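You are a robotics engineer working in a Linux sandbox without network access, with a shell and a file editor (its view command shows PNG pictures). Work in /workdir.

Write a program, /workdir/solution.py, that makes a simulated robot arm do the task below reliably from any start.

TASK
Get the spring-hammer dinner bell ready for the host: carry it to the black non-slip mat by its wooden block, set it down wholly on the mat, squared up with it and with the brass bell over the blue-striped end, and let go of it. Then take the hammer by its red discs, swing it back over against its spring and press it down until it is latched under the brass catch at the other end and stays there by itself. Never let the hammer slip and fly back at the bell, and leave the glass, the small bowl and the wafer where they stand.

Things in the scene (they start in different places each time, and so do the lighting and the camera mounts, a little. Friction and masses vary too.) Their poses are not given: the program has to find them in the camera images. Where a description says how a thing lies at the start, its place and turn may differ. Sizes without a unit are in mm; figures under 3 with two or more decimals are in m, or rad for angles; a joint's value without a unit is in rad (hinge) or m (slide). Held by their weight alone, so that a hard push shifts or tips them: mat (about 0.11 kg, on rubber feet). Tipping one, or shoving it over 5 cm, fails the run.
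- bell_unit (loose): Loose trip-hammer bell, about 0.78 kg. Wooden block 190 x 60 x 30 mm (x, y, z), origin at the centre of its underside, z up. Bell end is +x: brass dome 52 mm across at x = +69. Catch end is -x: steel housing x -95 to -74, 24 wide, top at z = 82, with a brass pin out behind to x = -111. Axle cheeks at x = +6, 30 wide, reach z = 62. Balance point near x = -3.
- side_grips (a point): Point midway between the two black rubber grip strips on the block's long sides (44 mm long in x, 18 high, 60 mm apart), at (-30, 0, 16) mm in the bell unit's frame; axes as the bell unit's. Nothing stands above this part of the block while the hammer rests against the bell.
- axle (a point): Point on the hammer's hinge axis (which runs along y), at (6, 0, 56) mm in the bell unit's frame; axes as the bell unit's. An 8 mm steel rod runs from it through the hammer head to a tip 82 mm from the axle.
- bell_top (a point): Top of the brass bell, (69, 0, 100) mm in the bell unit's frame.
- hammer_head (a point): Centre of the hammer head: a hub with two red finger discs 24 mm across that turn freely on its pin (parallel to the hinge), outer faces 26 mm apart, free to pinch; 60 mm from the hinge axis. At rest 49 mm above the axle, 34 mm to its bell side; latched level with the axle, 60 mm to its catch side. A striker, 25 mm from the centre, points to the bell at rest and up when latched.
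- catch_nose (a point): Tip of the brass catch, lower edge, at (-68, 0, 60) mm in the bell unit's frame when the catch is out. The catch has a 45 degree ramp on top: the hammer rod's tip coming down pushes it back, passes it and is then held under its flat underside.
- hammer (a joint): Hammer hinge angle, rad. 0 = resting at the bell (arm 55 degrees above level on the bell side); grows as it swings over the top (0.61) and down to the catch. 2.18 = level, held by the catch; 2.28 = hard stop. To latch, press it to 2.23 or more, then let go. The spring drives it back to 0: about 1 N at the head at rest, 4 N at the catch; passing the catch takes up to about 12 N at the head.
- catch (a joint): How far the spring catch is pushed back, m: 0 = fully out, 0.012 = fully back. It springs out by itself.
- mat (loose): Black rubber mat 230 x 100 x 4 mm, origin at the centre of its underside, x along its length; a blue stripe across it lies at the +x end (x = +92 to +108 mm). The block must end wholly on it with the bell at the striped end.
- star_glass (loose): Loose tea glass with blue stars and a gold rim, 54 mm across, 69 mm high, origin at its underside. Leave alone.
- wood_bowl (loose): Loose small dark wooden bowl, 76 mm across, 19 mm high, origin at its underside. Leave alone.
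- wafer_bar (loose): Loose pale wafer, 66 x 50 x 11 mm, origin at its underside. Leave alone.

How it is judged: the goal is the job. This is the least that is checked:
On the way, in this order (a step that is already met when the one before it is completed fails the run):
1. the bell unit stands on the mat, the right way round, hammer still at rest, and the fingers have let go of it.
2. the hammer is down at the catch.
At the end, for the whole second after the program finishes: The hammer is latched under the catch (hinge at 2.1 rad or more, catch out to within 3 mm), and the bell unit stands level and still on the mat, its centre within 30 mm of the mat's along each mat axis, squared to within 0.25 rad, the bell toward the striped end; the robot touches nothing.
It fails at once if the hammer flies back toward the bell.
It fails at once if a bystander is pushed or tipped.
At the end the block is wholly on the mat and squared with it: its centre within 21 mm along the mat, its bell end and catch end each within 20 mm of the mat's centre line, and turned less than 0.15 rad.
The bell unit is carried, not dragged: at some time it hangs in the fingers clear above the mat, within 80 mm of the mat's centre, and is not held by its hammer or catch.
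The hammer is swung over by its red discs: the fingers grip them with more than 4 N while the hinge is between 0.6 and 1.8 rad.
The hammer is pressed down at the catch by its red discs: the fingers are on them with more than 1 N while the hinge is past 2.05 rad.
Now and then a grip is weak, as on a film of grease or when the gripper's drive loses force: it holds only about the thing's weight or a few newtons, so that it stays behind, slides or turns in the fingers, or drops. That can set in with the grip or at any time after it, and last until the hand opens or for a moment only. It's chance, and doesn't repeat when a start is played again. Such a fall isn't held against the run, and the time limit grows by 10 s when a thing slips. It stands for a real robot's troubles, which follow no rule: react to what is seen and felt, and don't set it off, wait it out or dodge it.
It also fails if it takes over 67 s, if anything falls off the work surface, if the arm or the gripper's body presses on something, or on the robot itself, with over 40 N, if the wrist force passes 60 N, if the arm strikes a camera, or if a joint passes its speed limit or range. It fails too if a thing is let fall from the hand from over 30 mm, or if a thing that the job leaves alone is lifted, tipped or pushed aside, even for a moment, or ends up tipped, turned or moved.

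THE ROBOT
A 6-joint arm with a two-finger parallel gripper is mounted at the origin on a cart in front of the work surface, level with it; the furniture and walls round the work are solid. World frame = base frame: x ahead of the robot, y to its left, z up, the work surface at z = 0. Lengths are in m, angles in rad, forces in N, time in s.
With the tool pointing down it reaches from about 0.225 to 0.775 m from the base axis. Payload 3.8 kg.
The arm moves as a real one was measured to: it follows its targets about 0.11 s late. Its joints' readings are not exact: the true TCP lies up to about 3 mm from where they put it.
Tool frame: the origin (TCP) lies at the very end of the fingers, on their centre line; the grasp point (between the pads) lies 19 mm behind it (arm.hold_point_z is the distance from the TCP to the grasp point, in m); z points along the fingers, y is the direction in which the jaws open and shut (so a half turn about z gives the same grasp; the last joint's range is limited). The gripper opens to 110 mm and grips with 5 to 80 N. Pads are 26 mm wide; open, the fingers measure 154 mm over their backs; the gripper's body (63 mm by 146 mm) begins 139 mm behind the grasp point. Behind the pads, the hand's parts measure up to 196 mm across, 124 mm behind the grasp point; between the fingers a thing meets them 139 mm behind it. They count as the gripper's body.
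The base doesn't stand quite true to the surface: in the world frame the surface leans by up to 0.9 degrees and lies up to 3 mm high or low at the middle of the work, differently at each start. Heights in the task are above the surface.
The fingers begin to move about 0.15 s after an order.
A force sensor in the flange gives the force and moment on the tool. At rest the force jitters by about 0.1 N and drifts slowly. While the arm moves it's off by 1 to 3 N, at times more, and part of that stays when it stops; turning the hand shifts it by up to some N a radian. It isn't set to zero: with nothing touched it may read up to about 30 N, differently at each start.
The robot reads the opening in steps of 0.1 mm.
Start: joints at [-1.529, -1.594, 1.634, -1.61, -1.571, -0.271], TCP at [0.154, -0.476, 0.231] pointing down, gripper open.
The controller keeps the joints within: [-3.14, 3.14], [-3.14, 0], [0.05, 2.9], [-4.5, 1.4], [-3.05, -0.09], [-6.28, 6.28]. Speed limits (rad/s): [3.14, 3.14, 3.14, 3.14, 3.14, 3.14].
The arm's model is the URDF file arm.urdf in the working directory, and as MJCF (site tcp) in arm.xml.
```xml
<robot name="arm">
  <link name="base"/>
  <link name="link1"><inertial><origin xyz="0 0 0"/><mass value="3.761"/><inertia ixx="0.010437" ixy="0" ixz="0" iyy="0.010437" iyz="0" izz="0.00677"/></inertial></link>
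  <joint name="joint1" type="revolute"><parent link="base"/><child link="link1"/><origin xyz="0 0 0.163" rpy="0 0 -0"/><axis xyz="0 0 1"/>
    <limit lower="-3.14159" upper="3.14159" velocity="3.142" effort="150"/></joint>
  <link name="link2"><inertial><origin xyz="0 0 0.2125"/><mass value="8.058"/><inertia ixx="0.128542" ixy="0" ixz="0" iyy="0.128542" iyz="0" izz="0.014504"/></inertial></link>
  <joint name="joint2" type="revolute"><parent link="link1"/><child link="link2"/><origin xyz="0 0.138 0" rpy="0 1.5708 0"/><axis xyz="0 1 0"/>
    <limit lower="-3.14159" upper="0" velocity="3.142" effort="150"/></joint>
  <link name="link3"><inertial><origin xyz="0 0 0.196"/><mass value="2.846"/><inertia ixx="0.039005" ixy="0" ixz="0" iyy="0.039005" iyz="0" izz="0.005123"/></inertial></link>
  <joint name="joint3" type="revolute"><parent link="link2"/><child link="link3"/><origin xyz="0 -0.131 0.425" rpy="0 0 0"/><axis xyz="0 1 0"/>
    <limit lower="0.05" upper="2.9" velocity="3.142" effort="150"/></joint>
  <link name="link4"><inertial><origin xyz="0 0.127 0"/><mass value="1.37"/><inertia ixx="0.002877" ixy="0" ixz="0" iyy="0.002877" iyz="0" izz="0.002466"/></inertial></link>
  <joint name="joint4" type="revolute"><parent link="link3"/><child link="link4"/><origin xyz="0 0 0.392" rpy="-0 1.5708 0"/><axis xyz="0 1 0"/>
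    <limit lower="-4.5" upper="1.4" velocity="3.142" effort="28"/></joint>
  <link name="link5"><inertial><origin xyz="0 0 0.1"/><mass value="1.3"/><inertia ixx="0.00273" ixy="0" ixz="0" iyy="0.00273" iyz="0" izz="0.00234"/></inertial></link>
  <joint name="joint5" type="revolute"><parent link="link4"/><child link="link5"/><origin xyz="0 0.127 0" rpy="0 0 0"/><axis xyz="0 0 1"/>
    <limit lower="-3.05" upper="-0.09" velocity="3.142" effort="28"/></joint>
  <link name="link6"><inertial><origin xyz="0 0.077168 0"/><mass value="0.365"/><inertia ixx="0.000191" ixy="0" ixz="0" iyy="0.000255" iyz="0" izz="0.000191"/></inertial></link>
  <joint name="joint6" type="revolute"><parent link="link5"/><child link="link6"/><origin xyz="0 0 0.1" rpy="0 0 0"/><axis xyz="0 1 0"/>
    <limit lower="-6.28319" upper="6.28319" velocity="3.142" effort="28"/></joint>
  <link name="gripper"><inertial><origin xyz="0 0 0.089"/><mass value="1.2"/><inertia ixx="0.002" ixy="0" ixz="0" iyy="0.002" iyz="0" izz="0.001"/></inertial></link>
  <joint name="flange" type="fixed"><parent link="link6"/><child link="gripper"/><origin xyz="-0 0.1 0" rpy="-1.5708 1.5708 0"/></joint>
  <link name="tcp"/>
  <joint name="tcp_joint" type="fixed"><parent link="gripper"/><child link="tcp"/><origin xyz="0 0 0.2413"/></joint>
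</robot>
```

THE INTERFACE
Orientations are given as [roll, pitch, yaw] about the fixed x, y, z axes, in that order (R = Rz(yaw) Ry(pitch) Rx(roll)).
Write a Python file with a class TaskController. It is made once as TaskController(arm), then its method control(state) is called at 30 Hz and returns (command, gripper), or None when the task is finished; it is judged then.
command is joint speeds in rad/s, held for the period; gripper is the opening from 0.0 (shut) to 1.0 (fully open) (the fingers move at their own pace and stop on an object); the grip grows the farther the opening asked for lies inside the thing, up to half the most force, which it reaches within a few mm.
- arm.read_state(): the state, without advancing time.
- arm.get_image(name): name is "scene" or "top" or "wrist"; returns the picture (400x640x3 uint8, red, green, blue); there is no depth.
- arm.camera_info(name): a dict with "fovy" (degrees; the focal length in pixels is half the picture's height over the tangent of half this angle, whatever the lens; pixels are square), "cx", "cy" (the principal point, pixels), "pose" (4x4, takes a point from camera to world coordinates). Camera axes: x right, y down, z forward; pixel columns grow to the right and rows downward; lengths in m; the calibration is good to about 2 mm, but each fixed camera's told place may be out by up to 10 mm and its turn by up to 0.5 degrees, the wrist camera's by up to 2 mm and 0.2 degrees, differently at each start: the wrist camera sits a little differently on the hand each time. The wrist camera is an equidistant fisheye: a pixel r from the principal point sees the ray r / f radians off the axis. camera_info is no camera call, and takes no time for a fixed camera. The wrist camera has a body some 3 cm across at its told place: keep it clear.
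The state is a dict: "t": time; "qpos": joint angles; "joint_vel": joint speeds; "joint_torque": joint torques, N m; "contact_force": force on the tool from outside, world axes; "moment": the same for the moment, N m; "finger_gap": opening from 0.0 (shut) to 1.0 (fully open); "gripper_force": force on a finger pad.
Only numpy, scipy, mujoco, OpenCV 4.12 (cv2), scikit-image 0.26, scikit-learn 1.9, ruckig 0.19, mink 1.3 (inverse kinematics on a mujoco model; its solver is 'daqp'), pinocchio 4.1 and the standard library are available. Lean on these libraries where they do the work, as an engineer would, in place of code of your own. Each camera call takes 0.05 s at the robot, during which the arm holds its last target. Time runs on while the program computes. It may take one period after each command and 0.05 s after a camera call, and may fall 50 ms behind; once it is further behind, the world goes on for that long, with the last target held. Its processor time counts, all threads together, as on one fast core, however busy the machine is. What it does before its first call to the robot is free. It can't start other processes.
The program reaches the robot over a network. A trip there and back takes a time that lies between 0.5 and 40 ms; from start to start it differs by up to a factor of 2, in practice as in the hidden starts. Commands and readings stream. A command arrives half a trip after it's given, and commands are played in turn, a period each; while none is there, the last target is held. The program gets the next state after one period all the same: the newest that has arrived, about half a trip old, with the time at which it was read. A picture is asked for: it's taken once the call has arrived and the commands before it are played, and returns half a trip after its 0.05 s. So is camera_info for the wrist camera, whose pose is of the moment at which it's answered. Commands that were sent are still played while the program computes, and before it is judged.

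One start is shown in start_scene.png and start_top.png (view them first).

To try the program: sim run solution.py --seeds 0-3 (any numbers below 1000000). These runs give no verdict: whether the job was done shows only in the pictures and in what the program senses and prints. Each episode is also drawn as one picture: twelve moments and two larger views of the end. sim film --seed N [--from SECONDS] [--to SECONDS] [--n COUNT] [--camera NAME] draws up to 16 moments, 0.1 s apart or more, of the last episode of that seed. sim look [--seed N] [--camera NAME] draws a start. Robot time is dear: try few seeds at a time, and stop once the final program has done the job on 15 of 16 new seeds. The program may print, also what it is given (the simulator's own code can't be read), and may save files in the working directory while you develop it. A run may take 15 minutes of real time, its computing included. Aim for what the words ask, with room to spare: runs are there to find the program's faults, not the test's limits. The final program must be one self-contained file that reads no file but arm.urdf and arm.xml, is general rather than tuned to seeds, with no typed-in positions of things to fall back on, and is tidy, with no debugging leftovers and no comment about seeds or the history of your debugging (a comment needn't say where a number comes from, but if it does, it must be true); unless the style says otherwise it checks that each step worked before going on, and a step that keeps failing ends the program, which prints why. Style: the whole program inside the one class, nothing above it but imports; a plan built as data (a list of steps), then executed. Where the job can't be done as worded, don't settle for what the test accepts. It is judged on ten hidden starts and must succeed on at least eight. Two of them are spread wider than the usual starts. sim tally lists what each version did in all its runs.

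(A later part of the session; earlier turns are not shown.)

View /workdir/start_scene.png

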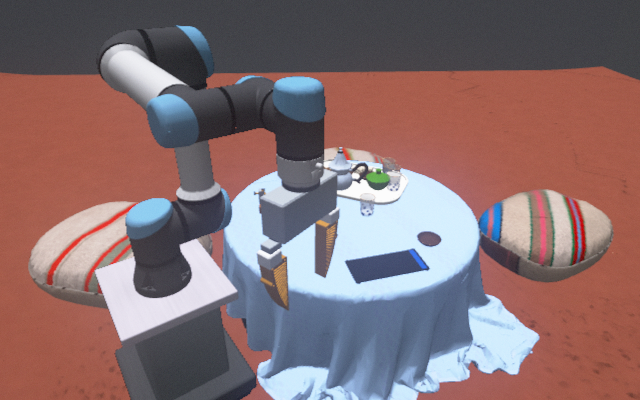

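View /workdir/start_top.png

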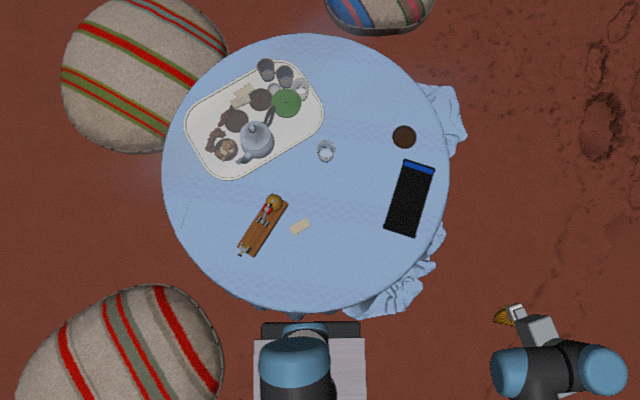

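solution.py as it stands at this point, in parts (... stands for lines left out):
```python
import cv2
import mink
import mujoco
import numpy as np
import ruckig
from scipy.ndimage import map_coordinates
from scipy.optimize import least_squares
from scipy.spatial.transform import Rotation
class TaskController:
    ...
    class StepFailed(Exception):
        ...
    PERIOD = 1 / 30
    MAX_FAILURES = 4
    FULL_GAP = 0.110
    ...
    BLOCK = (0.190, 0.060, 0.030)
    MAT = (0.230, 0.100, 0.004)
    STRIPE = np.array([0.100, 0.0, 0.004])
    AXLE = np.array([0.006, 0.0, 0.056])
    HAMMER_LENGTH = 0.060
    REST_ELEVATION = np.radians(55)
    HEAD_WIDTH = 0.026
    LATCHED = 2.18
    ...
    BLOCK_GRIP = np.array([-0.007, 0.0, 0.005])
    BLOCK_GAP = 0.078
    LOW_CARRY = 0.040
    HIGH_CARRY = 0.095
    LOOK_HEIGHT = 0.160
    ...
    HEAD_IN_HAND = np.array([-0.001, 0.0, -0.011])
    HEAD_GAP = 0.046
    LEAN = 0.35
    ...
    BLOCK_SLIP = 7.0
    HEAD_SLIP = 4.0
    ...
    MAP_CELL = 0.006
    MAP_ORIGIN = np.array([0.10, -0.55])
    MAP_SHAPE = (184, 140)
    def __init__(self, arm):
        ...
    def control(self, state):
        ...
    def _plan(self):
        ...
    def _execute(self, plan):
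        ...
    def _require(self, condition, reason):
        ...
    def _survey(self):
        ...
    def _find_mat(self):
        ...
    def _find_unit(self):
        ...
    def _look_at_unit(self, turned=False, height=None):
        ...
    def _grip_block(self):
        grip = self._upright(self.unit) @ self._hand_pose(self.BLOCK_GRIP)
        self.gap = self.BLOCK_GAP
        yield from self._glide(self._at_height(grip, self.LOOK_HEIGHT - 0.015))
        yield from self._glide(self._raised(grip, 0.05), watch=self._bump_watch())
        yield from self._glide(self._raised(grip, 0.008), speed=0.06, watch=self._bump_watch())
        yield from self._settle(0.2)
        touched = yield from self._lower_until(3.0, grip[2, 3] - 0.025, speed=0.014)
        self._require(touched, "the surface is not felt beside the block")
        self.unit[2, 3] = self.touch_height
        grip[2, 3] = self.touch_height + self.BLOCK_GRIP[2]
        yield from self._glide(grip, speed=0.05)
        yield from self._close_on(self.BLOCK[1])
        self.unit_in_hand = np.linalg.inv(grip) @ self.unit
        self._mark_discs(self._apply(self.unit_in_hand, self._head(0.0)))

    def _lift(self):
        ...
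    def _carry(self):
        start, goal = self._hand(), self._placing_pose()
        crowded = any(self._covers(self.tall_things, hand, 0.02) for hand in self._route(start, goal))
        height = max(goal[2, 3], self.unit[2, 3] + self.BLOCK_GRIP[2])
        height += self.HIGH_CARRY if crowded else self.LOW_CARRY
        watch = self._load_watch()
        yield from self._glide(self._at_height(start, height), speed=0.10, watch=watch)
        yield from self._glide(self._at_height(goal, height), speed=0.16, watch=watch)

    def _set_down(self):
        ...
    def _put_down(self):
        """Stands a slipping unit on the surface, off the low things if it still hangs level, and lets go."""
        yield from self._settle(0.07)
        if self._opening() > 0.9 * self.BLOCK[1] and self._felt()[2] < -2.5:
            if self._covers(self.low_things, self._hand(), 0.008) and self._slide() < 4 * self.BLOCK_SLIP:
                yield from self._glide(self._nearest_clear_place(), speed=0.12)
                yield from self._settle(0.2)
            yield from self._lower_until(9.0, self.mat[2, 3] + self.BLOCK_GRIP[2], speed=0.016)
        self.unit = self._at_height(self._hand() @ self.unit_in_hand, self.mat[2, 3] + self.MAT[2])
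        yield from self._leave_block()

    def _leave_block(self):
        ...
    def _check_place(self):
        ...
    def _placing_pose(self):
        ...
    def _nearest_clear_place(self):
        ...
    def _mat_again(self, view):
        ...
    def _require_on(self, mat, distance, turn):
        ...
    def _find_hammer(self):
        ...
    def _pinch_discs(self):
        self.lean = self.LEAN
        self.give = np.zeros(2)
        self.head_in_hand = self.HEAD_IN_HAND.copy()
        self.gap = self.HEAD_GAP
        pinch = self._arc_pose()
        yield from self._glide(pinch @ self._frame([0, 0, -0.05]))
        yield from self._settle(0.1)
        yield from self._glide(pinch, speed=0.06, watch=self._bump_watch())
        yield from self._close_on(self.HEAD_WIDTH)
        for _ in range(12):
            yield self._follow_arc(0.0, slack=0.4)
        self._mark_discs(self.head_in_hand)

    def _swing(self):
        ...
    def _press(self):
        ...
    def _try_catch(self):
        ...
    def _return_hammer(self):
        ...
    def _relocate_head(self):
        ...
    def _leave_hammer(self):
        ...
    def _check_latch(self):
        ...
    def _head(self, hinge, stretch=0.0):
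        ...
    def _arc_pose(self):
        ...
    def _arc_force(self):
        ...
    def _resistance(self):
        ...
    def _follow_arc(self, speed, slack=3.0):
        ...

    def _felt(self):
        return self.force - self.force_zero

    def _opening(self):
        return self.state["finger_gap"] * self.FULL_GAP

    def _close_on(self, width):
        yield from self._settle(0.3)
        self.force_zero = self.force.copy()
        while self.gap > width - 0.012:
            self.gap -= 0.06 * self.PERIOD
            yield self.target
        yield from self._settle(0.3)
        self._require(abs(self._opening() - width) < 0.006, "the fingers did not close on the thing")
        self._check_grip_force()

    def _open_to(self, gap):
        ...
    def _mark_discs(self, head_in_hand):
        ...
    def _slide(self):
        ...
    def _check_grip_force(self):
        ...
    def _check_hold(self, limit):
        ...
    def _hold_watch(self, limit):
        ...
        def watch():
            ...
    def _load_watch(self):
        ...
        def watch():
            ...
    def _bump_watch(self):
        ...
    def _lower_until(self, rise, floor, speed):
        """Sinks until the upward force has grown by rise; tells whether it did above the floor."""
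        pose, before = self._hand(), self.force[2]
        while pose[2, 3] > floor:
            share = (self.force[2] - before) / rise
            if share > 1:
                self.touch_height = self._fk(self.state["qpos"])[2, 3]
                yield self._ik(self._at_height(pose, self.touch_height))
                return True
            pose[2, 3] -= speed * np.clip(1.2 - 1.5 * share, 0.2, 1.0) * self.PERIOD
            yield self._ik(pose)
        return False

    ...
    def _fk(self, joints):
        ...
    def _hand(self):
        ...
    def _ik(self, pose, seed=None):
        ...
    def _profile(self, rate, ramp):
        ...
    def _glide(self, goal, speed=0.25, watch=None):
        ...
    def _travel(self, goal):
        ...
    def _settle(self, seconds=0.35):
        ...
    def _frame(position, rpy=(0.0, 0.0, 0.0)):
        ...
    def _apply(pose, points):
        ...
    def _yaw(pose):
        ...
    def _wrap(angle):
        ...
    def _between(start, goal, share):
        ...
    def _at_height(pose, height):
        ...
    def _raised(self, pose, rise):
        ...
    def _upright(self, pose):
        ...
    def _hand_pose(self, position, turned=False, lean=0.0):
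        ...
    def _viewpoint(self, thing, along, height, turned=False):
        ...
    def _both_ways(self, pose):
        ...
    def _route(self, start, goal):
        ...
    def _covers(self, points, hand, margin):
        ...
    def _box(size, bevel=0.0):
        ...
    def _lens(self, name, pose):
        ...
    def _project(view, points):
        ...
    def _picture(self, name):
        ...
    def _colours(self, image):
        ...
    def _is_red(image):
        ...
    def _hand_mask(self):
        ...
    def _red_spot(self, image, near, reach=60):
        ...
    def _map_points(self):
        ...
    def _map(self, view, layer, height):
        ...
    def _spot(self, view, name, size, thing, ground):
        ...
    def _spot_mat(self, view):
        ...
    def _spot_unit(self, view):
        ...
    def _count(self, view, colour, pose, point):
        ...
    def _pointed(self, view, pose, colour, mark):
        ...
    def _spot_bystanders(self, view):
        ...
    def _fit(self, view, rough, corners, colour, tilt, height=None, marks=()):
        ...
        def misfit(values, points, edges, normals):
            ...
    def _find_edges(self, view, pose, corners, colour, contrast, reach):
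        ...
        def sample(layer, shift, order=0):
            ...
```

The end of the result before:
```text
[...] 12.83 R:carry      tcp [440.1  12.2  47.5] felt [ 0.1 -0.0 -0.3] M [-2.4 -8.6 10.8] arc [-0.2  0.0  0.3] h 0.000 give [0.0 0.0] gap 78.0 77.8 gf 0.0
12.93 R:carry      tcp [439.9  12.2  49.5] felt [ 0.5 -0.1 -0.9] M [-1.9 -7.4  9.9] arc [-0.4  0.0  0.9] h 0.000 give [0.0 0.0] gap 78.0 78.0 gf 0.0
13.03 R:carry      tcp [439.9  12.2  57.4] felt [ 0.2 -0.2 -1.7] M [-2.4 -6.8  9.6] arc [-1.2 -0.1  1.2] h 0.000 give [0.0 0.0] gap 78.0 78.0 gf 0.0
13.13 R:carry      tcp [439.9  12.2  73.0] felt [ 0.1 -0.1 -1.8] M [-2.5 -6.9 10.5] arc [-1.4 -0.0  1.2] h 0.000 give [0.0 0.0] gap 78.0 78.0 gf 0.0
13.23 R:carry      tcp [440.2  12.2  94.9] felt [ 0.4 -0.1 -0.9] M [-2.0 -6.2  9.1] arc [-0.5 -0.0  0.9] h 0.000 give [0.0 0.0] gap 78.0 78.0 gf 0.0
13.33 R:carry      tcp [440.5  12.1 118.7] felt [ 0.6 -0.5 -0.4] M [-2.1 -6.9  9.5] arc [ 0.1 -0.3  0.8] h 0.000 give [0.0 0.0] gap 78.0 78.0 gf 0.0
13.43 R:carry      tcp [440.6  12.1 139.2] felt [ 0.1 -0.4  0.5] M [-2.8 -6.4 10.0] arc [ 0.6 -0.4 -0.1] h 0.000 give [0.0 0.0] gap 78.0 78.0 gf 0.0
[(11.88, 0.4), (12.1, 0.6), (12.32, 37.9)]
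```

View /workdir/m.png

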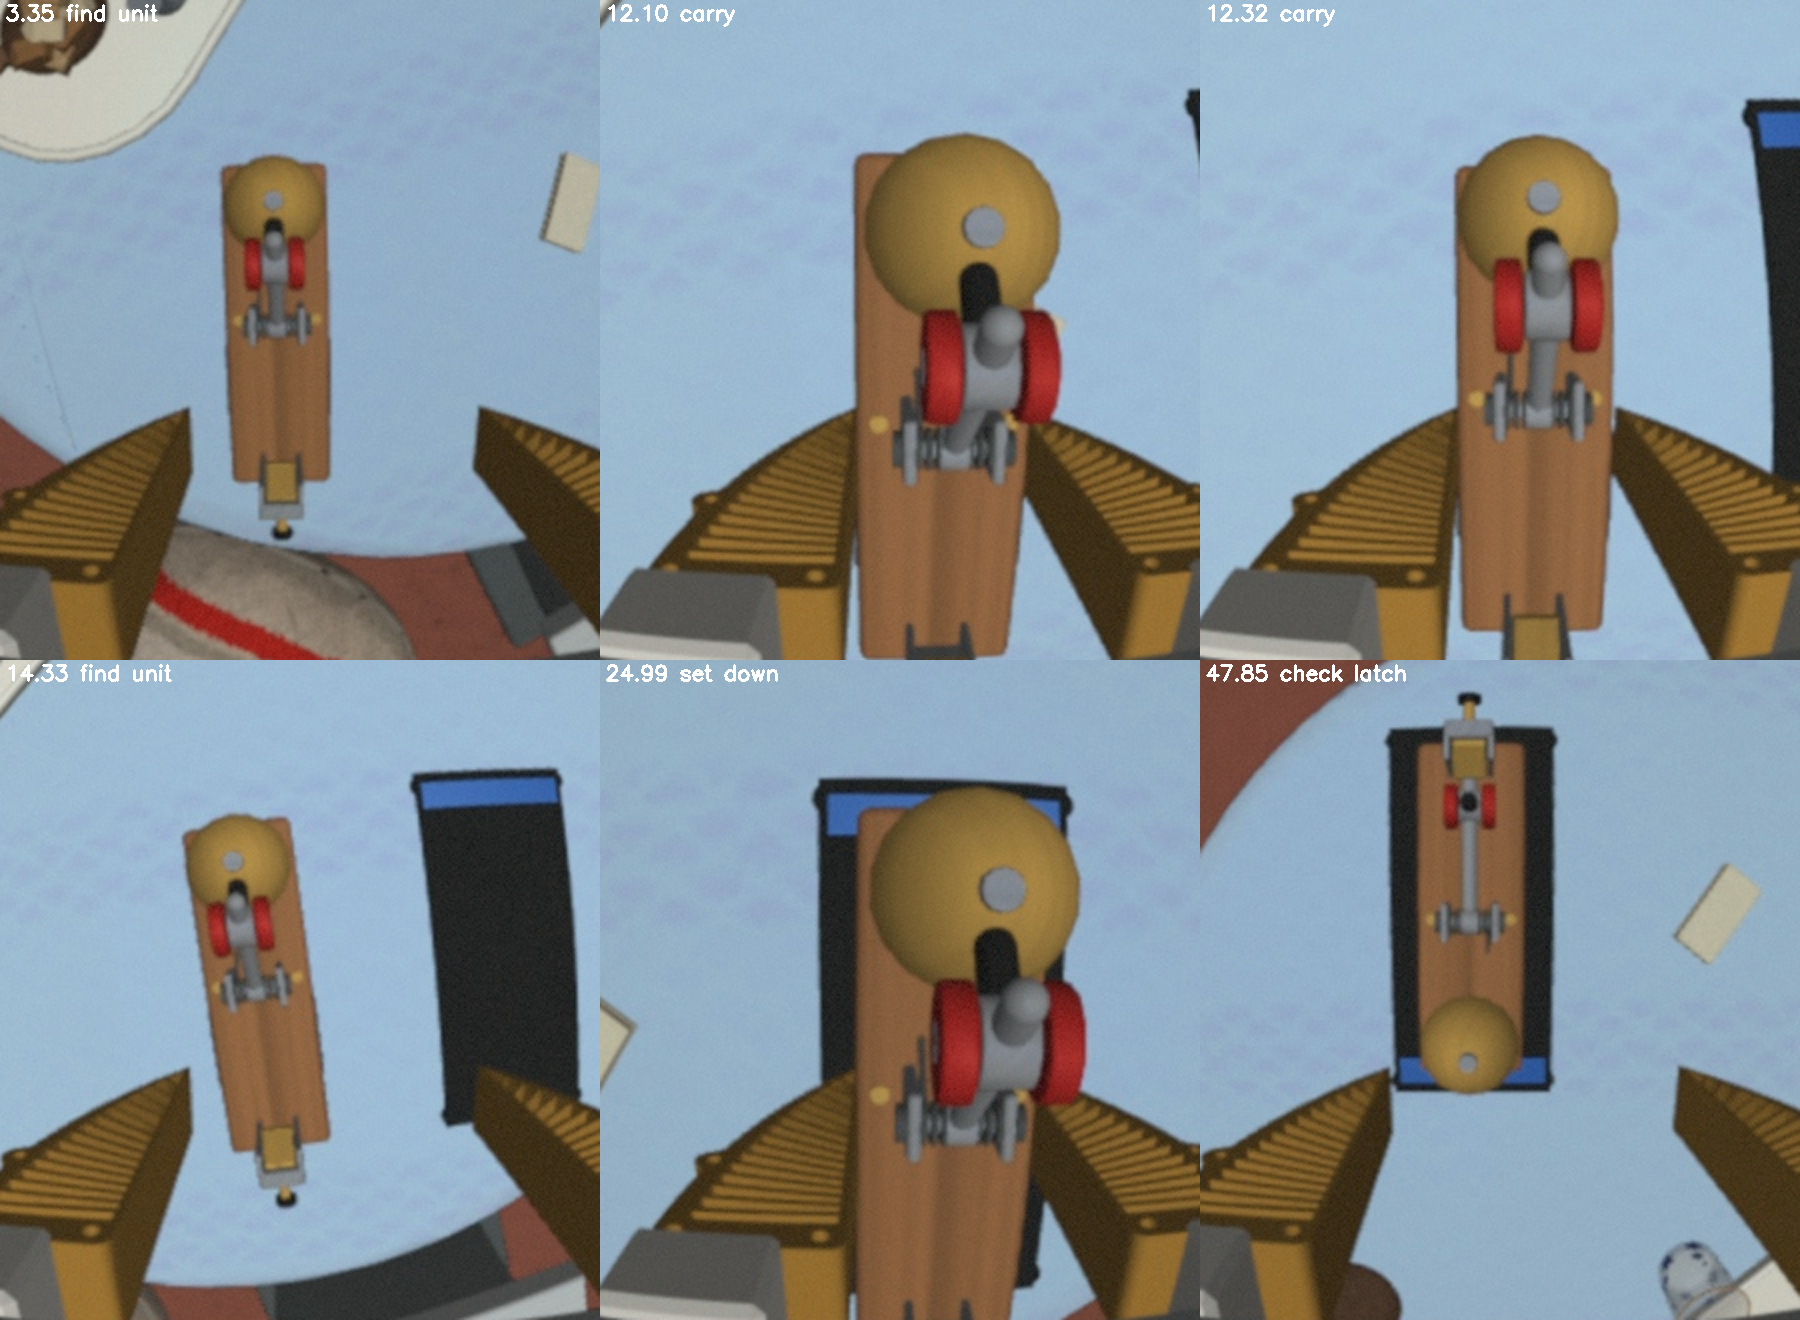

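```bash
cd /workdir; cat > ed7.py <<'E'
exec(open('edlib.py').read())
rep('''self._lower_until(9.0, self.mat[2, 3] + self.BLOCK_GRIP[2], speed=0.016)''','''self._lower_until(max(-self._felt()[2], 3.0), self.mat[2, 3] + self.BLOCK_GRIP[2], speed=0.016)''')
rep('''            yield from self._lower_until(max(-self._felt()[2], 3.0), self''','''            load = max(-self._felt()[2], 3.0)
            yield from self._lower_until(load, self''')
rep("np.clip(1.2 - 1.5 * share, 0.2, 1.0)","np.clip(1.2 - 1.5 * share, 0.45, 1.0)")
rep("speed=0.16, watch","speed=0.13, watch")
rep("def _close_on(self, width):","def _close_on(self, width, squeeze):")
rep('''        while self.gap > width - 0.012:
            self.gap -= 0.06 * self.PERIOD
''','''        while self.gap > width - squeeze:
            self.gap = max(self.gap - 0.06 * self.PERIOD, width - squeeze)
''')
rep('''        yield from self._settle(0.3)
        self._require(abs''','''        yield from self._settle(0.4)
        self._require(abs''')
rep("self._close_on(self.BLOCK[1])","self._close_on(self.BLOCK[1], squeeze=0.007)")
rep("self._close_on(self.HEAD_WIDTH)","self._close_on(self.HEAD_WIDTH, squeeze=0.012)")
save()
E
python ed7.py; cat solution.py; awk 'length>120' solution.py
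```

```text
import cv2
import mink
import mujoco
import numpy as np
import ruckig
from scipy.ndimage import map_coordinates
from scipy.optimize import least_squares
from scipy.spatial.transform import Rotation


class TaskController:
    """Carries the bell unit to its mat, then cocks the hammer under the catch.

    The job is a list of steps (see _plan). Each step is a generator that yields one joint
    target per period and raises StepFailed when its check does not hold. Poses are 4x4
    matrices; lengths are in m, angles in rad, forces in N.
    """

    class StepFailed(Exception):
        """A step did not have the effect it should have had."""

    PERIOD = 1 / 30
    MAX_FAILURES = 4
    FULL_GAP = 0.110

    # The things, each in its own frame.
    BLOCK = (0.190, 0.060, 0.030)
    MAT = (0.230, 0.100, 0.004)
    STRIPE = np.array([0.100, 0.0, 0.004])
    AXLE = np.array([0.006, 0.0, 0.056])
    HAMMER_LENGTH = 0.060
    REST_ELEVATION = np.radians(55)
    HEAD_WIDTH = 0.026
    LATCHED = 2.18

    # Carrying: the pads take the block at its balance point, partly on the rubber strips.
    BLOCK_GRIP = np.array([-0.007, 0.0, 0.005])
    BLOCK_GAP = 0.078
    LOW_CARRY = 0.040
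    HIGH_CARRY = 0.095
    LOOK_HEIGHT = 0.160

    # Cocking: the head's place in the tool frame, and the hand's lean toward the bell.
    HEAD_IN_HAND = np.array([-0.001, 0.0, -0.011])
    HEAD_GAP = 0.046
    LEAN = 0.35

    # How many pixels the discs may move in the wrist picture before a grip counts as slipping.
    BLOCK_SLIP = 7.0
    HEAD_SLIP = 4.0

    # The level grid on which pictures are searched for things.
    MAP_CELL = 0.006
    MAP_ORIGIN = np.array([0.10, -0.55])
    MAP_SHAPE = (184, 140)

    def __init__(self, arm):
        self.arm = arm
        self.kinematics = mink.Configuration(mujoco.MjModel.from_xml_path("arm.xml"))
        self.tcp_task = mink.FrameTask("tcp", "site", position_cost=1.0, orientation_cost=1.0)
        self.state = arm.read_state()
        self.target = np.array(self.state["qpos"])
        self.gap = self.FULL_GAP
        self.force = np.array(self.state["contact_force"])
        self.force_zero = self.force.copy()
        self.cameras = {name: arm.camera_info(name) for name in ("top", "wrist")}
        self.hand_eye = np.linalg.inv(self._fk(self.target)) @ self.cameras["wrist"]["pose"]

        self.unit = None            # pose of the bell unit when it last stood still
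        self.mat = None
        self.tall_things = None     # (x, y) points that a low carry must keep away from
        self.low_things = None      # (x, y) points that the unit should not be put down on
        self.camera_error = None    # correction of the unit's pose as seen from the catch side
        self.touch_height = None    # height of the TCP when something was last felt under it
        self.unit_in_hand = None
        self.held_spot = None       # pixel at which the discs are seen while a grip holds
        self.hinge = 0.0            # hammer angle, as last seen or as the hand leads it
        self.lean = self.LEAN
        self.head_in_hand = None
        self.give = np.zeros(2)     # radial and sideways yielding of the hand on the hammer's arc
        self.spring_level = None    # resistance read with only the spring pushing, near the catch
        self.program = self._execute(self._plan())

    def control(self, state):
        self.state = state
        self.force += 0.5 * (np.asarray(state["contact_force"]) - self.force)
        target = next(self.program, None)
        if target is None:
            return None
        speeds = np.clip((target - self.target) / self.PERIOD, -2.6, 2.6)
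        self.target = self.target + speeds * self.PERIOD
        return speeds, self.gap / self.FULL_GAP

    # ------------------------------------------------------------------ the plan

    def _plan(self):
        """Rows of (name, action, how to get safe after a failure, step to resume at)."""
        return [
            ("survey", self._survey, self._settle, "survey"),
            ("find mat", self._find_mat, self._settle, "find mat"),
            ("find unit", self._find_unit, self._settle, "find unit"),
            ("grip block", self._grip_block, self._leave_block, "find unit"),
            ("lift", self._lift, self._put_down, "find unit"),
            ("carry", self._carry, self._put_down, "find unit"),
            ("set down", self._set_down, self._put_down, "check place"),
            ("let go of block", self._leave_block, self._settle, "let go of block"),
            ("check place", self._check_place, self._settle, "find unit"),
            ("find hammer", self._find_hammer, self._settle, "check place"),
            ("pinch discs", self._pinch_discs, self._leave_hammer, "find hammer"),
            ("swing", self._swing, self._return_hammer, "find hammer"),
            ("press", self._press, self._return_hammer, "find hammer"),
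            ("try catch", self._try_catch, self._return_hammer, "find hammer"),
            ("let go of hammer", self._leave_hammer, self._settle, "let go of hammer"),
            ("check latch", self._check_latch, self._settle, "find hammer"),
        ]

    def _execute(self, plan):
        """Runs the steps in turn. An action may return the name of a step to skip ahead to."""
        names = [row[0] for row in plan]
        failures = dict.fromkeys(names, 0)
        index = 0
        while index < len(plan):
            name, action, recover, resume_at = plan[index]
            try:
                skip_to = yield from action()
                index = names.index(skip_to) if skip_to else index + 1
            except self.StepFailed as reason:
                print(f"{self.state['t']:.1f} s: '{name}' failed: {reason}")
                failures[name] += 1
                try:
                    yield from recover()
                except self.StepFailed as reason:
                    print(f"Stopped: could not recover from '{name}': {reason}")
                    return
                if failures[name] >= self.MAX_FAILURES:
                    print(f"Stopped: '{name}' keeps failing.")
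                    return
                index = names.index(resume_at)
        print(f"{self.state['t']:.1f} s: the bell stands on the mat with its hammer latched.")

    def _require(self, condition, reason):
        if not condition:
            raise self.StepFailed(reason)

    # ------------------------------------------------------------------ steps: finding things

    def _survey(self):
        yield self.target
        view = self._picture("top")
        self.mat = self._pointed(view, self._spot_mat(view), "stripe", self.STRIPE)
        self.unit = self._pointed(view, self._spot_unit(view), "red", self._head(0.0))
        self.tall_things, self.low_things = self._spot_bystanders(view)

    def _find_mat(self):
        yield from self._travel(self._viewpoint(self.mat, 0.0, self.LOOK_HEIGHT + 0.02))
        view = self._picture("wrist")
        rough = self._pointed(view, self._spot_mat(view), "stripe", self.STRIPE)
        mat = self._fit(view, rough, self._box(self.MAT), "mat", tilt=0.005)
        top_camera_error = (mat - self.mat)[:2, 3]
        self.tall_things += top_camera_error
        self.low_things += top_camera_error
        self.unit[:2, 3] += top_camera_error
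        self.mat = mat

    def _find_unit(self):
        yield from self._look_at_unit()
        self._require(self.unit[2, 2] > np.cos(0.3), "the bell unit does not stand upright")

    def _look_at_unit(self, turned=False, height=None):
        """Measures the unit's pose from above and sees whether its hammer is latched; returns the picture."""
        self.gap = self.FULL_GAP
        for _ in range(3):
            aim = self.unit
            yield from self._travel(self._viewpoint(aim, -0.01 if turned else 0.055, self.LOOK_HEIGHT, turned))
            view = self._picture("wrist")
            rough = max(self._both_ways(self._spot_unit(view)), key=lambda pose: pose[:3, 0] @ aim[:3, 0])
            self.unit = self._at_height(rough, aim[2, 3])
            if np.linalg.norm((rough - aim)[:2, 3]) < 0.03:
                break
        self.hinge = max((0.0, self.LATCHED), key=lambda hinge: self._count(view, "red", rough, self._head(hinge)))
        head = self._head(self.hinge)
        spot = self._red_spot(view["image"], self._project(view, self._apply(rough, head[None]))[0], 45)
        self._require(spot is not None, "the red discs are not seen")
        self.unit = self._fit(view, rough, self._box(self.BLOCK, bevel=0.003), "wood", 0.02, height, [(head, spot)])
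        return view

    # ------------------------------------------------------------------ steps: carrying

    def _grip_block(self):
        grip = self._upright(self.unit) @ self._hand_pose(self.BLOCK_GRIP)
        self.gap = self.BLOCK_GAP
        yield from self._glide(self._at_height(grip, self.LOOK_HEIGHT - 0.015))
        yield from self._glide(self._raised(grip, 0.05), watch=self._bump_watch())
        yield from self._glide(self._raised(grip, 0.008), speed=0.06, watch=self._bump_watch())
        yield from self._settle(0.2)
        touched = yield from self._lower_until(3.0, grip[2, 3] - 0.025, speed=0.014)
        self._require(touched, "the surface is not felt beside the block")
        self.unit[2, 3] = self.touch_height
        grip[2, 3] = self.touch_height + self.BLOCK_GRIP[2]
        yield from self._glide(grip, speed=0.05)
        yield from self._close_on(self.BLOCK[1], squeeze=0.007)
        self.unit_in_hand = np.linalg.inv(grip) @ self.unit
        self._mark_discs(self._apply(self.unit_in_hand, self._head(0.0)))

    def _lift(self):
        yield from self._glide(self._raised(self._hand(), 0.012), speed=0.04)
        yield from self._settle(0.2)
        self._check_hold(self.BLOCK_SLIP)
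        self._require(self._felt()[2] < -3.5, "the unit's weight is not felt")

    def _carry(self):
        start, goal = self._hand(), self._placing_pose()
        crowded = any(self._covers(self.tall_things, hand, 0.02) for hand in self._route(start, goal))
        height = max(goal[2, 3], self.unit[2, 3] + self.BLOCK_GRIP[2])
        height += self.HIGH_CARRY if crowded else self.LOW_CARRY
        watch = self._load_watch()
        yield from self._glide(self._at_height(start, height), speed=0.10, watch=watch)
        yield from self._glide(self._at_height(goal, height), speed=0.13, watch=watch)

    def _set_down(self):
        goal = self._placing_pose()
        yield from self._settle(0.2)
        self._check_hold(self.BLOCK_SLIP)
        yield from self._glide(self._raised(goal, 0.011), speed=0.06, watch=self._load_watch())
        yield from self._settle(0.2)
        self._check_hold(self.BLOCK_SLIP)
        landed = yield from self._lower_until(6.5, goal[2, 3] - 0.010, speed=0.010)
        self._require(landed, "the mat is not felt under the block")
        self.unit = self._at_height(self._hand(), self.touch_height) @ self.unit_in_hand
        # A block that has crept down in the fingers lands early, so the mat as seen sets a bound.
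        self.unit[2, 3] = min(self.unit[2, 3], self.mat[2, 3] + self.MAT[2] + 0.004)

    def _put_down(self):
        """Stands a slipping unit on the surface, off the low things if it still hangs level, and lets go."""
        yield from self._settle(0.07)
        if self._opening() > 0.9 * self.BLOCK[1] and self._felt()[2] < -2.5:
            if self._covers(self.low_things, self._hand(), 0.008) and self._slide() < 4 * self.BLOCK_SLIP:
                yield from self._glide(self._nearest_clear_place(), speed=0.12)
                yield from self._settle(0.2)
            load = max(-self._felt()[2], 3.0)
            yield from self._lower_until(load, self.mat[2, 3] + self.BLOCK_GRIP[2], speed=0.016)
        self.unit = self._at_height(self._hand() @ self.unit_in_hand, self.mat[2, 3] + self.MAT[2])
        yield from self._leave_block()

    def _leave_block(self):
        yield from self._open_to(self.BLOCK_GAP)
        yield from self._glide(self._at_height(self._hand(), self.LOOK_HEIGHT))

    def _check_place(self):
        view = yield from self._look_at_unit(height=self.unit[2, 3])
        self.mat = self._mat_again(view)
        self._require_on(self.mat, 0.009, 0.05)
        self.camera_error = None

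    def _placing_pose(self):
        """Upright hand pose that centres the held unit on the mat."""
        return self._upright(self.mat) @ self._hand_pose(self.BLOCK_GRIP + [0, 0, self.MAT[2]])

    def _nearest_clear_place(self):
        """The nearest hand pose on the way of the carry at which the block is over no low thing."""
        hand = self._hand()
        route = self._route(self.unit @ np.linalg.inv(self.unit_in_hand), self._placing_pose())
        clear = [self._at_height(pose, hand[2, 3]) for pose in route if not self._covers(self.low_things, pose, 0.015)]
        return min(clear, key=lambda pose: np.linalg.norm((pose - hand)[:2, 3]), default=hand)

    def _mat_again(self, view):
        return self._fit(view, self.mat, self._box(self.MAT), "mat", 0.005, height=self.mat[2, 3])

    def _require_on(self, mat, distance, turn):
        on_mat = np.linalg.inv(mat) @ self.unit
        self._require(np.abs(on_mat[:2, 3]).max() < distance and abs(self._yaw(on_mat)) < turn,
                      "the block is not square in the middle of the mat")

    # ------------------------------------------------------------------ steps: cocking

    def _find_hammer(self):
        """Turns the camera to the catch side, from where a sliding disc shows best.

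        The camera's mounting error changes sign with the half turn, so the unit stands midway
        between where it was seen before and where it is seen now.
        """
        before = self.unit
        view = yield from self._look_at_unit(turned=True, height=before[2, 3])
        if self.hinge == self.LATCHED:
            return "check latch"
        self._require_on(self._mat_again(view), 0.011, 0.06)
        if self.camera_error is None:
            self.camera_error = self._between(self.unit, before, 0.5) @ np.linalg.inv(self.unit)
        self.unit = self.camera_error @ self.unit

    def _pinch_discs(self):
        self.lean = self.LEAN
        self.give = np.zeros(2)
        self.head_in_hand = self.HEAD_IN_HAND.copy()
        self.gap = self.HEAD_GAP
        pinch = self._arc_pose()
        yield from self._glide(pinch @ self._frame([0, 0, -0.05]))
        yield from self._settle(0.1)
        yield from self._glide(pinch, speed=0.06, watch=self._bump_watch())
        yield from self._close_on(self.HEAD_WIDTH, squeeze=0.012)
        for _ in range(12):
            yield self._follow_arc(0.0, slack=0.4)
        self._mark_discs(self.head_in_hand)

    def _swing(self):
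        watch = self._hold_watch(self.HEAD_SLIP)
        while self.hinge < 1.88:
            yield self._follow_arc(np.interp(self.hinge, [0.0, 0.1, 1.75, 1.88], [0.15, 0.55, 0.55, 0.15]))
< truncated lines 309-537 >
.../ max(duration, 1e-2), ramp=0.35):
            yield start + share * way
        yield from self._settle()

    def _settle(self, seconds=0.35):
        for _ in range(round(seconds / self.PERIOD)):
            yield self.target

    # ------------------------------------------------------------------ geometry

    @staticmethod
    def _frame(position, rpy=(0.0, 0.0, 0.0)):
        pose = np.eye(4)
        pose[:3, :3] = Rotation.from_euler("xyz", rpy).as_matrix()
        pose[:3, 3] = position
        return pose

    @staticmethod
    def _apply(pose, points):
        return points @ pose[:3, :3].T + pose[:3, 3]

    @staticmethod
    def _yaw(pose):
        return np.arctan2(pose[1, 0], pose[0, 0])

    @staticmethod
    def _wrap(angle):
        return (angle + np.pi) % (2 * np.pi) - np.pi

    @staticmethod
    def _between(start, goal, share):
        turn = Rotation.from_matrix(goal[:3, :3] @ start[:3, :3].T).as_rotvec()
        pose = start + share * (goal - start)
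        pose[:3, :3] = Rotation.from_rotvec(share * turn).as_matrix() @ start[:3, :3]
        return pose

    @staticmethod
    def _at_height(pose, height):
        pose = pose.copy()
        pose[2, 3] = height
        return pose

    def _raised(self, pose, rise):
        return self._at_height(pose, pose[2, 3] + rise)

    def _upright(self, pose):
        return self._frame(pose[:3, 3], (0.0, 0.0, self._yaw(pose)))

    def _hand_pose(self, position, turned=False, lean=0.0):
        """Fingers down, jaws across x; the camera is on the +x side unless turned."""
        return self._frame(position, (0.0, lean, 0.0)) @ self._frame([0, 0, 0], (0.0, np.pi, np.pi * turned))

    def _viewpoint(self, thing, along, height, turned=False):
        """Hand pose that has the wrist camera straight above a point on the thing's x axis."""
        hand = self._upright(thing) @ self._hand_pose([along, 0, 0], turned)
        return self._at_height(hand @ self._frame(-self.hand_eye[:3, 3]), height)

    def _both_ways(self, pose):
        return [pose, pose @ self._frame([0, 0, 0], (0, 0, np.pi))]

    def _route(self, start, goal):
        return [self._between(start, goal, share) for share in np.linspace(0, 1, 25)]

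    def _covers(self, points, hand, margin):
        """Whether the held block is above any of the points with the hand at a pose."""
        unit = hand @ self.unit_in_hand
        local = (points - unit[:2, 3]) @ unit[:2, :2]
        return np.all(np.abs(local) < np.array(self.BLOCK[:2]) / 2 + margin, axis=1).any()

    @staticmethod
    def _box(size, bevel=0.0):
        length, width, height = size
        return np.array([[x * length, y * width, z] for x in (-0.5, 0.5) for y in (-0.5, 0.5)
                         for z in (bevel, height - bevel)])

    # ------------------------------------------------------------------ cameras

    def _lens(self, name, pose):
        info = self.cameras[name]
        return {"fisheye": name == "wrist", "pose": pose, "centre": np.array([info["cx"], info["cy"]]),
                "focal": 200 / np.tan(np.radians(info["fovy"]) / 2)}

    @staticmethod
    def _project(view, points):
        local = (points - view["pose"][:3, 3]) @ view["pose"][:3, :3]
        off_axis = np.maximum(np.hypot(local[:, 0], local[:, 1]), 1e-9)
        scale = np.arctan2(off_axis, local[:, 2]) / off_axis if view["fisheye"] else 1 / local[:, 2]
        return view["centre"] + view["focal"] * local[:, :2] * scale[:, None]

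    def _picture(self, name):
        """A picture taken at rest, with its lens, its colour masks and the part the hand leaves free."""
        image = self.arm.get_image(name)
        if name == "wrist":
            view = self._lens(name, self._fk(self.state["qpos"]) @ self.hand_eye)
            view["free"] = ~self._hand_mask()
        else:
            view = self._lens(name, self.cameras[name]["pose"])
            view["free"] = np.ones(image.shape[:2], bool)
        view["image"] = image
        view.update({key: mask & view["free"] for key, mask in self._colours(image).items()})
        return view

    def _colours(self, image):
        """Colour masks; the blue cloth, which fills much of every picture, tells how bright it is lit."""
        hue, saturation, value = cv2.split(cv2.cvtColor(cv2.GaussianBlur(image, (3, 3), 0), cv2.COLOR_RGB2HSV))
        bluish = (hue > 85) & (hue < 130)
        pale_blue = bluish & (saturation > 12) & (value > 90)
        self._require(pale_blue.any(), "the tablecloth is not seen")
        light, tint = np.median(value[pale_blue]), np.median(saturation[pale_blue])
        stripe = bluish & (saturation > max(110, 1.5 * tint)) & (value > 0.5 * light)
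        dark = (value < 0.48 * light) & ((saturation < 90) | (value < 0.2 * light) | bluish)
        return {"wood": (hue >= 8) & (hue <= 26) & (saturation > 65) & (value > 0.25 * light),
                "red": self._is_red(image),
                "stripe": stripe,
                "mat": stripe | dark,
                "cloth": bluish & ~stripe & (saturation > 0.5 * tint) & (value > 0.6 * light)}

    @staticmethod
    def _is_red(image):
        red, green, blue = cv2.split(cv2.GaussianBlur(image.astype(np.float32), (3, 3), 0))
        return (red - green > 35) & (red > 1.45 * green) & (green - blue < 0.13 * (red - green))

    def _hand_mask(self):
        """The pixels of the wrist picture that the fingers and the gripper's body may cover."""
        lens = self._lens("wrist", self.hand_eye)
        mask = np.zeros((400, 640), np.uint8)
        inner = self._opening() / 2 - 0.003
        for side in (-1, 1):
            corners = [[x, side * (inner + y), z] for x in (-0.017, 0.017)
                       for z, thickness in ((0.004, 0.010), (-0.06, 0.036), (-0.11, 0.055), (-0.16, 0.055))
                       for y in (0.0, thickness)]
            cv2.fillConvexPoly(mask, cv2.convexHull(self._project(lens, np.array(corners)).astype(np.int32)), 1)
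        body_edge = np.array([[-0.029, y, -0.158] for y in np.linspace(0.1, -0.1, 21)])
        outline = np.vstack([self._project(lens, body_edge), [[700, 450], [-50, 450]]])
        cv2.fillPoly(mask, [outline.astype(np.int32)], 1)
        return mask > 0

    def _red_spot(self, image, near, reach=60):
        """Centre of the red pixels round a pixel, or None if there are too few."""
        left, top = np.maximum(near.astype(int) - reach, 0)
        red = self._is_red(image[top:top + 2 * reach, left:left + 2 * reach]).astype(np.uint8)
        rows, columns = np.nonzero(cv2.morphologyEx(red, cv2.MORPH_OPEN, np.ones((3, 3), np.uint8)))
        return np.array([left + columns.mean(), top + rows.mean()]) if len(rows) > 40 else None

    # ------------------------------------------------------------------ rough poses from a map of the surface

    def _map_points(self):
        rows, columns = np.indices(self.MAP_SHAPE)
        return self.MAP_ORIGIN + self.MAP_CELL * np.stack([columns, rows], axis=-1)

    def _map(self, view, layer, height):
        """A layer of a picture, laid out on a level grid at the given height."""
        points = self._map_points().reshape(-1, 2)
        pixels = self._project(view, np.c_[points, np.full(len(points), height)])
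        pixels = pixels.reshape(*self.MAP_SHAPE, 2).astype(np.float32)
        return cv2.remap(layer.astype(np.float32), pixels, None, cv2.INTER_LINEAR)

    def _spot(self, view, name, size, thing, ground):
        """Pose, up to a half turn, of the rectangle best filled by one mask and rimmed by another."""
        layer = self._map(view, thing.astype(np.float32) - ground, size[2])
        offsets = self.MAP_CELL * (np.stack(np.meshgrid(np.arange(49), np.arange(49)), axis=-1) - 24)
        matches = []
        for yaw in np.linspace(0, np.pi, 30, endpoint=False):
            local = offsets @ self._frame([0, 0, 0], (0, 0, yaw))[:2, :2]
            outside = (np.abs(local) - np.array(size[:2]) / 2).max(axis=-1)
            body, rim = outside < 0, (outside > 0.002) & (outside < 0.018)
            kernel = (body / body.sum() - rim / rim.sum()).astype(np.float32)
            _, score, _, cell = cv2.minMaxLoc(cv2.filter2D(layer, -1, kernel, borderType=cv2.BORDER_CONSTANT))
            matches.append((score, cell, yaw))
        score, cell, yaw = max(matches)
        self._require(score > 0.9, f"the {name} is not seen")
        return self._frame([*(self.MAP_ORIGIN + self.MAP_CELL * np.array(cell)), 0.0], (0, 0, yaw))

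    def _spot_mat(self, view):
        return self._spot(view, "mat", self.MAT, view["mat"], view["cloth"])

    def _spot_unit(self, view):
        return self._spot(view, "bell unit", self.BLOCK, view["wood"], view["cloth"] | view["mat"])

    def _count(self, view, colour, pose, point):
        """Number of pixels of a colour within 3 cm of a point of a thing."""
        place = self._apply(pose, point[None])
        column, row = self._project(view, place)[0]
        rows, columns = np.nonzero(view[colour])
        radius = 0.03 * view["focal"] / np.linalg.norm(place - view["pose"][:3, 3])
        return np.sum(np.hypot(columns - column, rows - row) < radius)

    def _pointed(self, view, pose, colour, mark):
        """The pose or its half turn, whichever has the colour at the mark."""
        pose = max(self._both_ways(pose), key=lambda way: self._count(view, colour, way, mark))
        self._require(self._count(view, colour, pose, mark) > 2, f"no {colour} is seen to tell the ends apart")
        return pose

    def _spot_bystanders(self, view):
        """Points covered by other things: (tall ones, low ones). The wafer and the bowl are small and warm-coloured."""
        points = self._map_points()
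        cloth = (self._map(view, view["cloth"], 0.0) > 0.5).astype(np.uint8)
        table = max(cv2.findContours(cloth, cv2.RETR_EXTERNAL, cv2.CHAIN_APPROX_SIMPLE)[0], key=cv2.contourArea)
        other = cv2.fillConvexPoly(np.zeros_like(cloth), cv2.convexHull(table), 1)
        detail = cv2.absdiff(view["image"], cv2.medianBlur(view["image"], 31)).max(axis=2)
        stands_out = self._map(view, cv2.blur(detail, (3, 3)), 0.0) > 20
        other = cv2.erode(other, np.ones((7, 7), np.uint8)) & ((cloth == 0) | stands_out)
        for pose, size, margin in ((self.mat, self.MAT, 0.012), (self.unit, self.BLOCK, 0.032)):
            local = np.abs((points - pose[:2, 3]) @ pose[:2, :2])
            other[np.all(local < np.array(size[:2]) / 2 + margin, axis=-1)] = 0
        warmth = self._map(view, view["image"][..., 0].astype(float) - view["image"][..., 2], 0.0)
        count, labels = cv2.connectedComponents(other)
        tall, low = np.zeros(self.MAP_SHAPE, bool), np.zeros(self.MAP_SHAPE, bool)
        for label in range(1, count):
            blob = labels == label
            area = blob.sum() * self.MAP_CELL ** 2
            if area < 0.008 and warmth[blob].mean() > 0:
                low |= blob
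            elif area > 0.0008:
                tall |= blob
        return points[tall], points[low]

    # ------------------------------------------------------------------ exact poses from outlines

    def _fit(self, view, rough, corners, colour, tilt, height=None, marks=()):
        """Pose at which a box's outline lies on the picture's edges and its marks (point, pixel) on their pixels.

        tilt is the lean to expect. If the underside's height is known by touch, the outline is
        allowed an inset instead of a distance, as shading makes a thing look a little small.
        """
        red, _, blue = cv2.split(cv2.GaussianBlur(view["image"].astype(np.float32), (0, 0), 0.7))
        contrast = red - blue if colour == "wood" else -red
        level, level_spread, inset_spread = (0.0, 0.02, 0.01) if height is None else (height, 0.00005, 1.0)

        def misfit(values, points, edges, normals):
            pose, inset = self._frame(values[:3], values[3:6]), values[6]
            outline = np.sum((self._project(view, self._apply(pose, points)) - edges) * normals, axis=1) - inset
            spots = [3 * (self._project(view, self._apply(pose, point[None]))[0] - pixel) for point, pixel in marks]
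            priors = [(values[2] - level) / level_spread, inset / inset_spread, *(0.5 * values[3:5] / tilt)]
            return np.concatenate([outline, *spots, priors])

        values = np.array([*rough[:2, 3], level, 0.0, 0.0, self._yaw(rough), 0.0])
        for reach in (12, 7, 4, 3):
            matches = self._find_edges(view, self._frame(values[:3], values[3:6]), corners, colour, contrast, reach)
            self._require(len(matches[0]) >= 40, "too little of the outline is seen")
            result = least_squares(misfit, values, args=matches, loss="soft_l1", f_scale=0.5,
                                   x_scale="jac", max_nfev=15, ftol=1e-4)
            values = result.x
        self._require(np.median(np.abs(result.fun)) < 0.8 and abs(values[2]) < 0.03, "the outline does not fit")
        return self._frame(values[:3], values[3:6])

    def _find_edges(self, view, pose, corners, colour, contrast, reach):
        """Points on a box's outline, the colour edges found within reach pixels of them, and their normals."""
        local = self._apply(np.linalg.inv(view["pose"]) @ pose, corners)
        hull = cv2.convexHull((1000 * local[:, :2] / local[:, 2:]).astype(np.float32), returnPoints=False)
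        ring = corners[hull[:, 0]]
        points, ahead = [], []
        for a, b in zip(ring, np.roll(ring, -1, axis=0)):
            count = max(1, round(np.linalg.norm(b - a) / 0.003))
            along = a + np.outer((np.arange(count) + 0.5) / count, b - a)
            points.append(along)
            ahead.append(along + 0.01 * (b - a))
        points, ahead = np.vstack(points), np.vstack(ahead)
        pixels = self._project(view, self._apply(pose, points))
        tangents = self._project(view, self._apply(pose, ahead)) - pixels
        normals = tangents[:, ::-1] * [1, -1] / np.linalg.norm(tangents, axis=1, keepdims=True)

        steps = np.arange(-reach, reach + 0.1, 0.5)
        rays = pixels[:, None] + steps[:, None] * normals[:, None]

        def sample(layer, shift, order=0):
            places = rays + shift * normals[:, None]
            return map_coordinates(layer, [places[..., 1], places[..., 0]], order=order)

        fall = sample(contrast, -1, order=1) - sample(contrast, 1, order=1)
        ground = (view["cloth"] | view["mat"]) if colour == "wood" else (view["free"] & ~view["mat"])
        plausible = sample(view[colour], -3.5) & sample(ground, 3.5)
        peak = np.clip(np.argmax(fall * plausible, axis=1), 1, len(steps) - 2)
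        rows = np.arange(len(points))
        before, at, after = (fall[rows, peak + k] for k in (-1, 0, 1))
        good = plausible[rows, peak] & (at > 12) & (at >= before) & (at >= after)
        offsets = steps[peak] + 0.25 * (before - after) / np.minimum(before - 2 * at + after, -1e-6)
        return points[good], (pixels + offsets[:, None] * normals)[good], normals[good]
```

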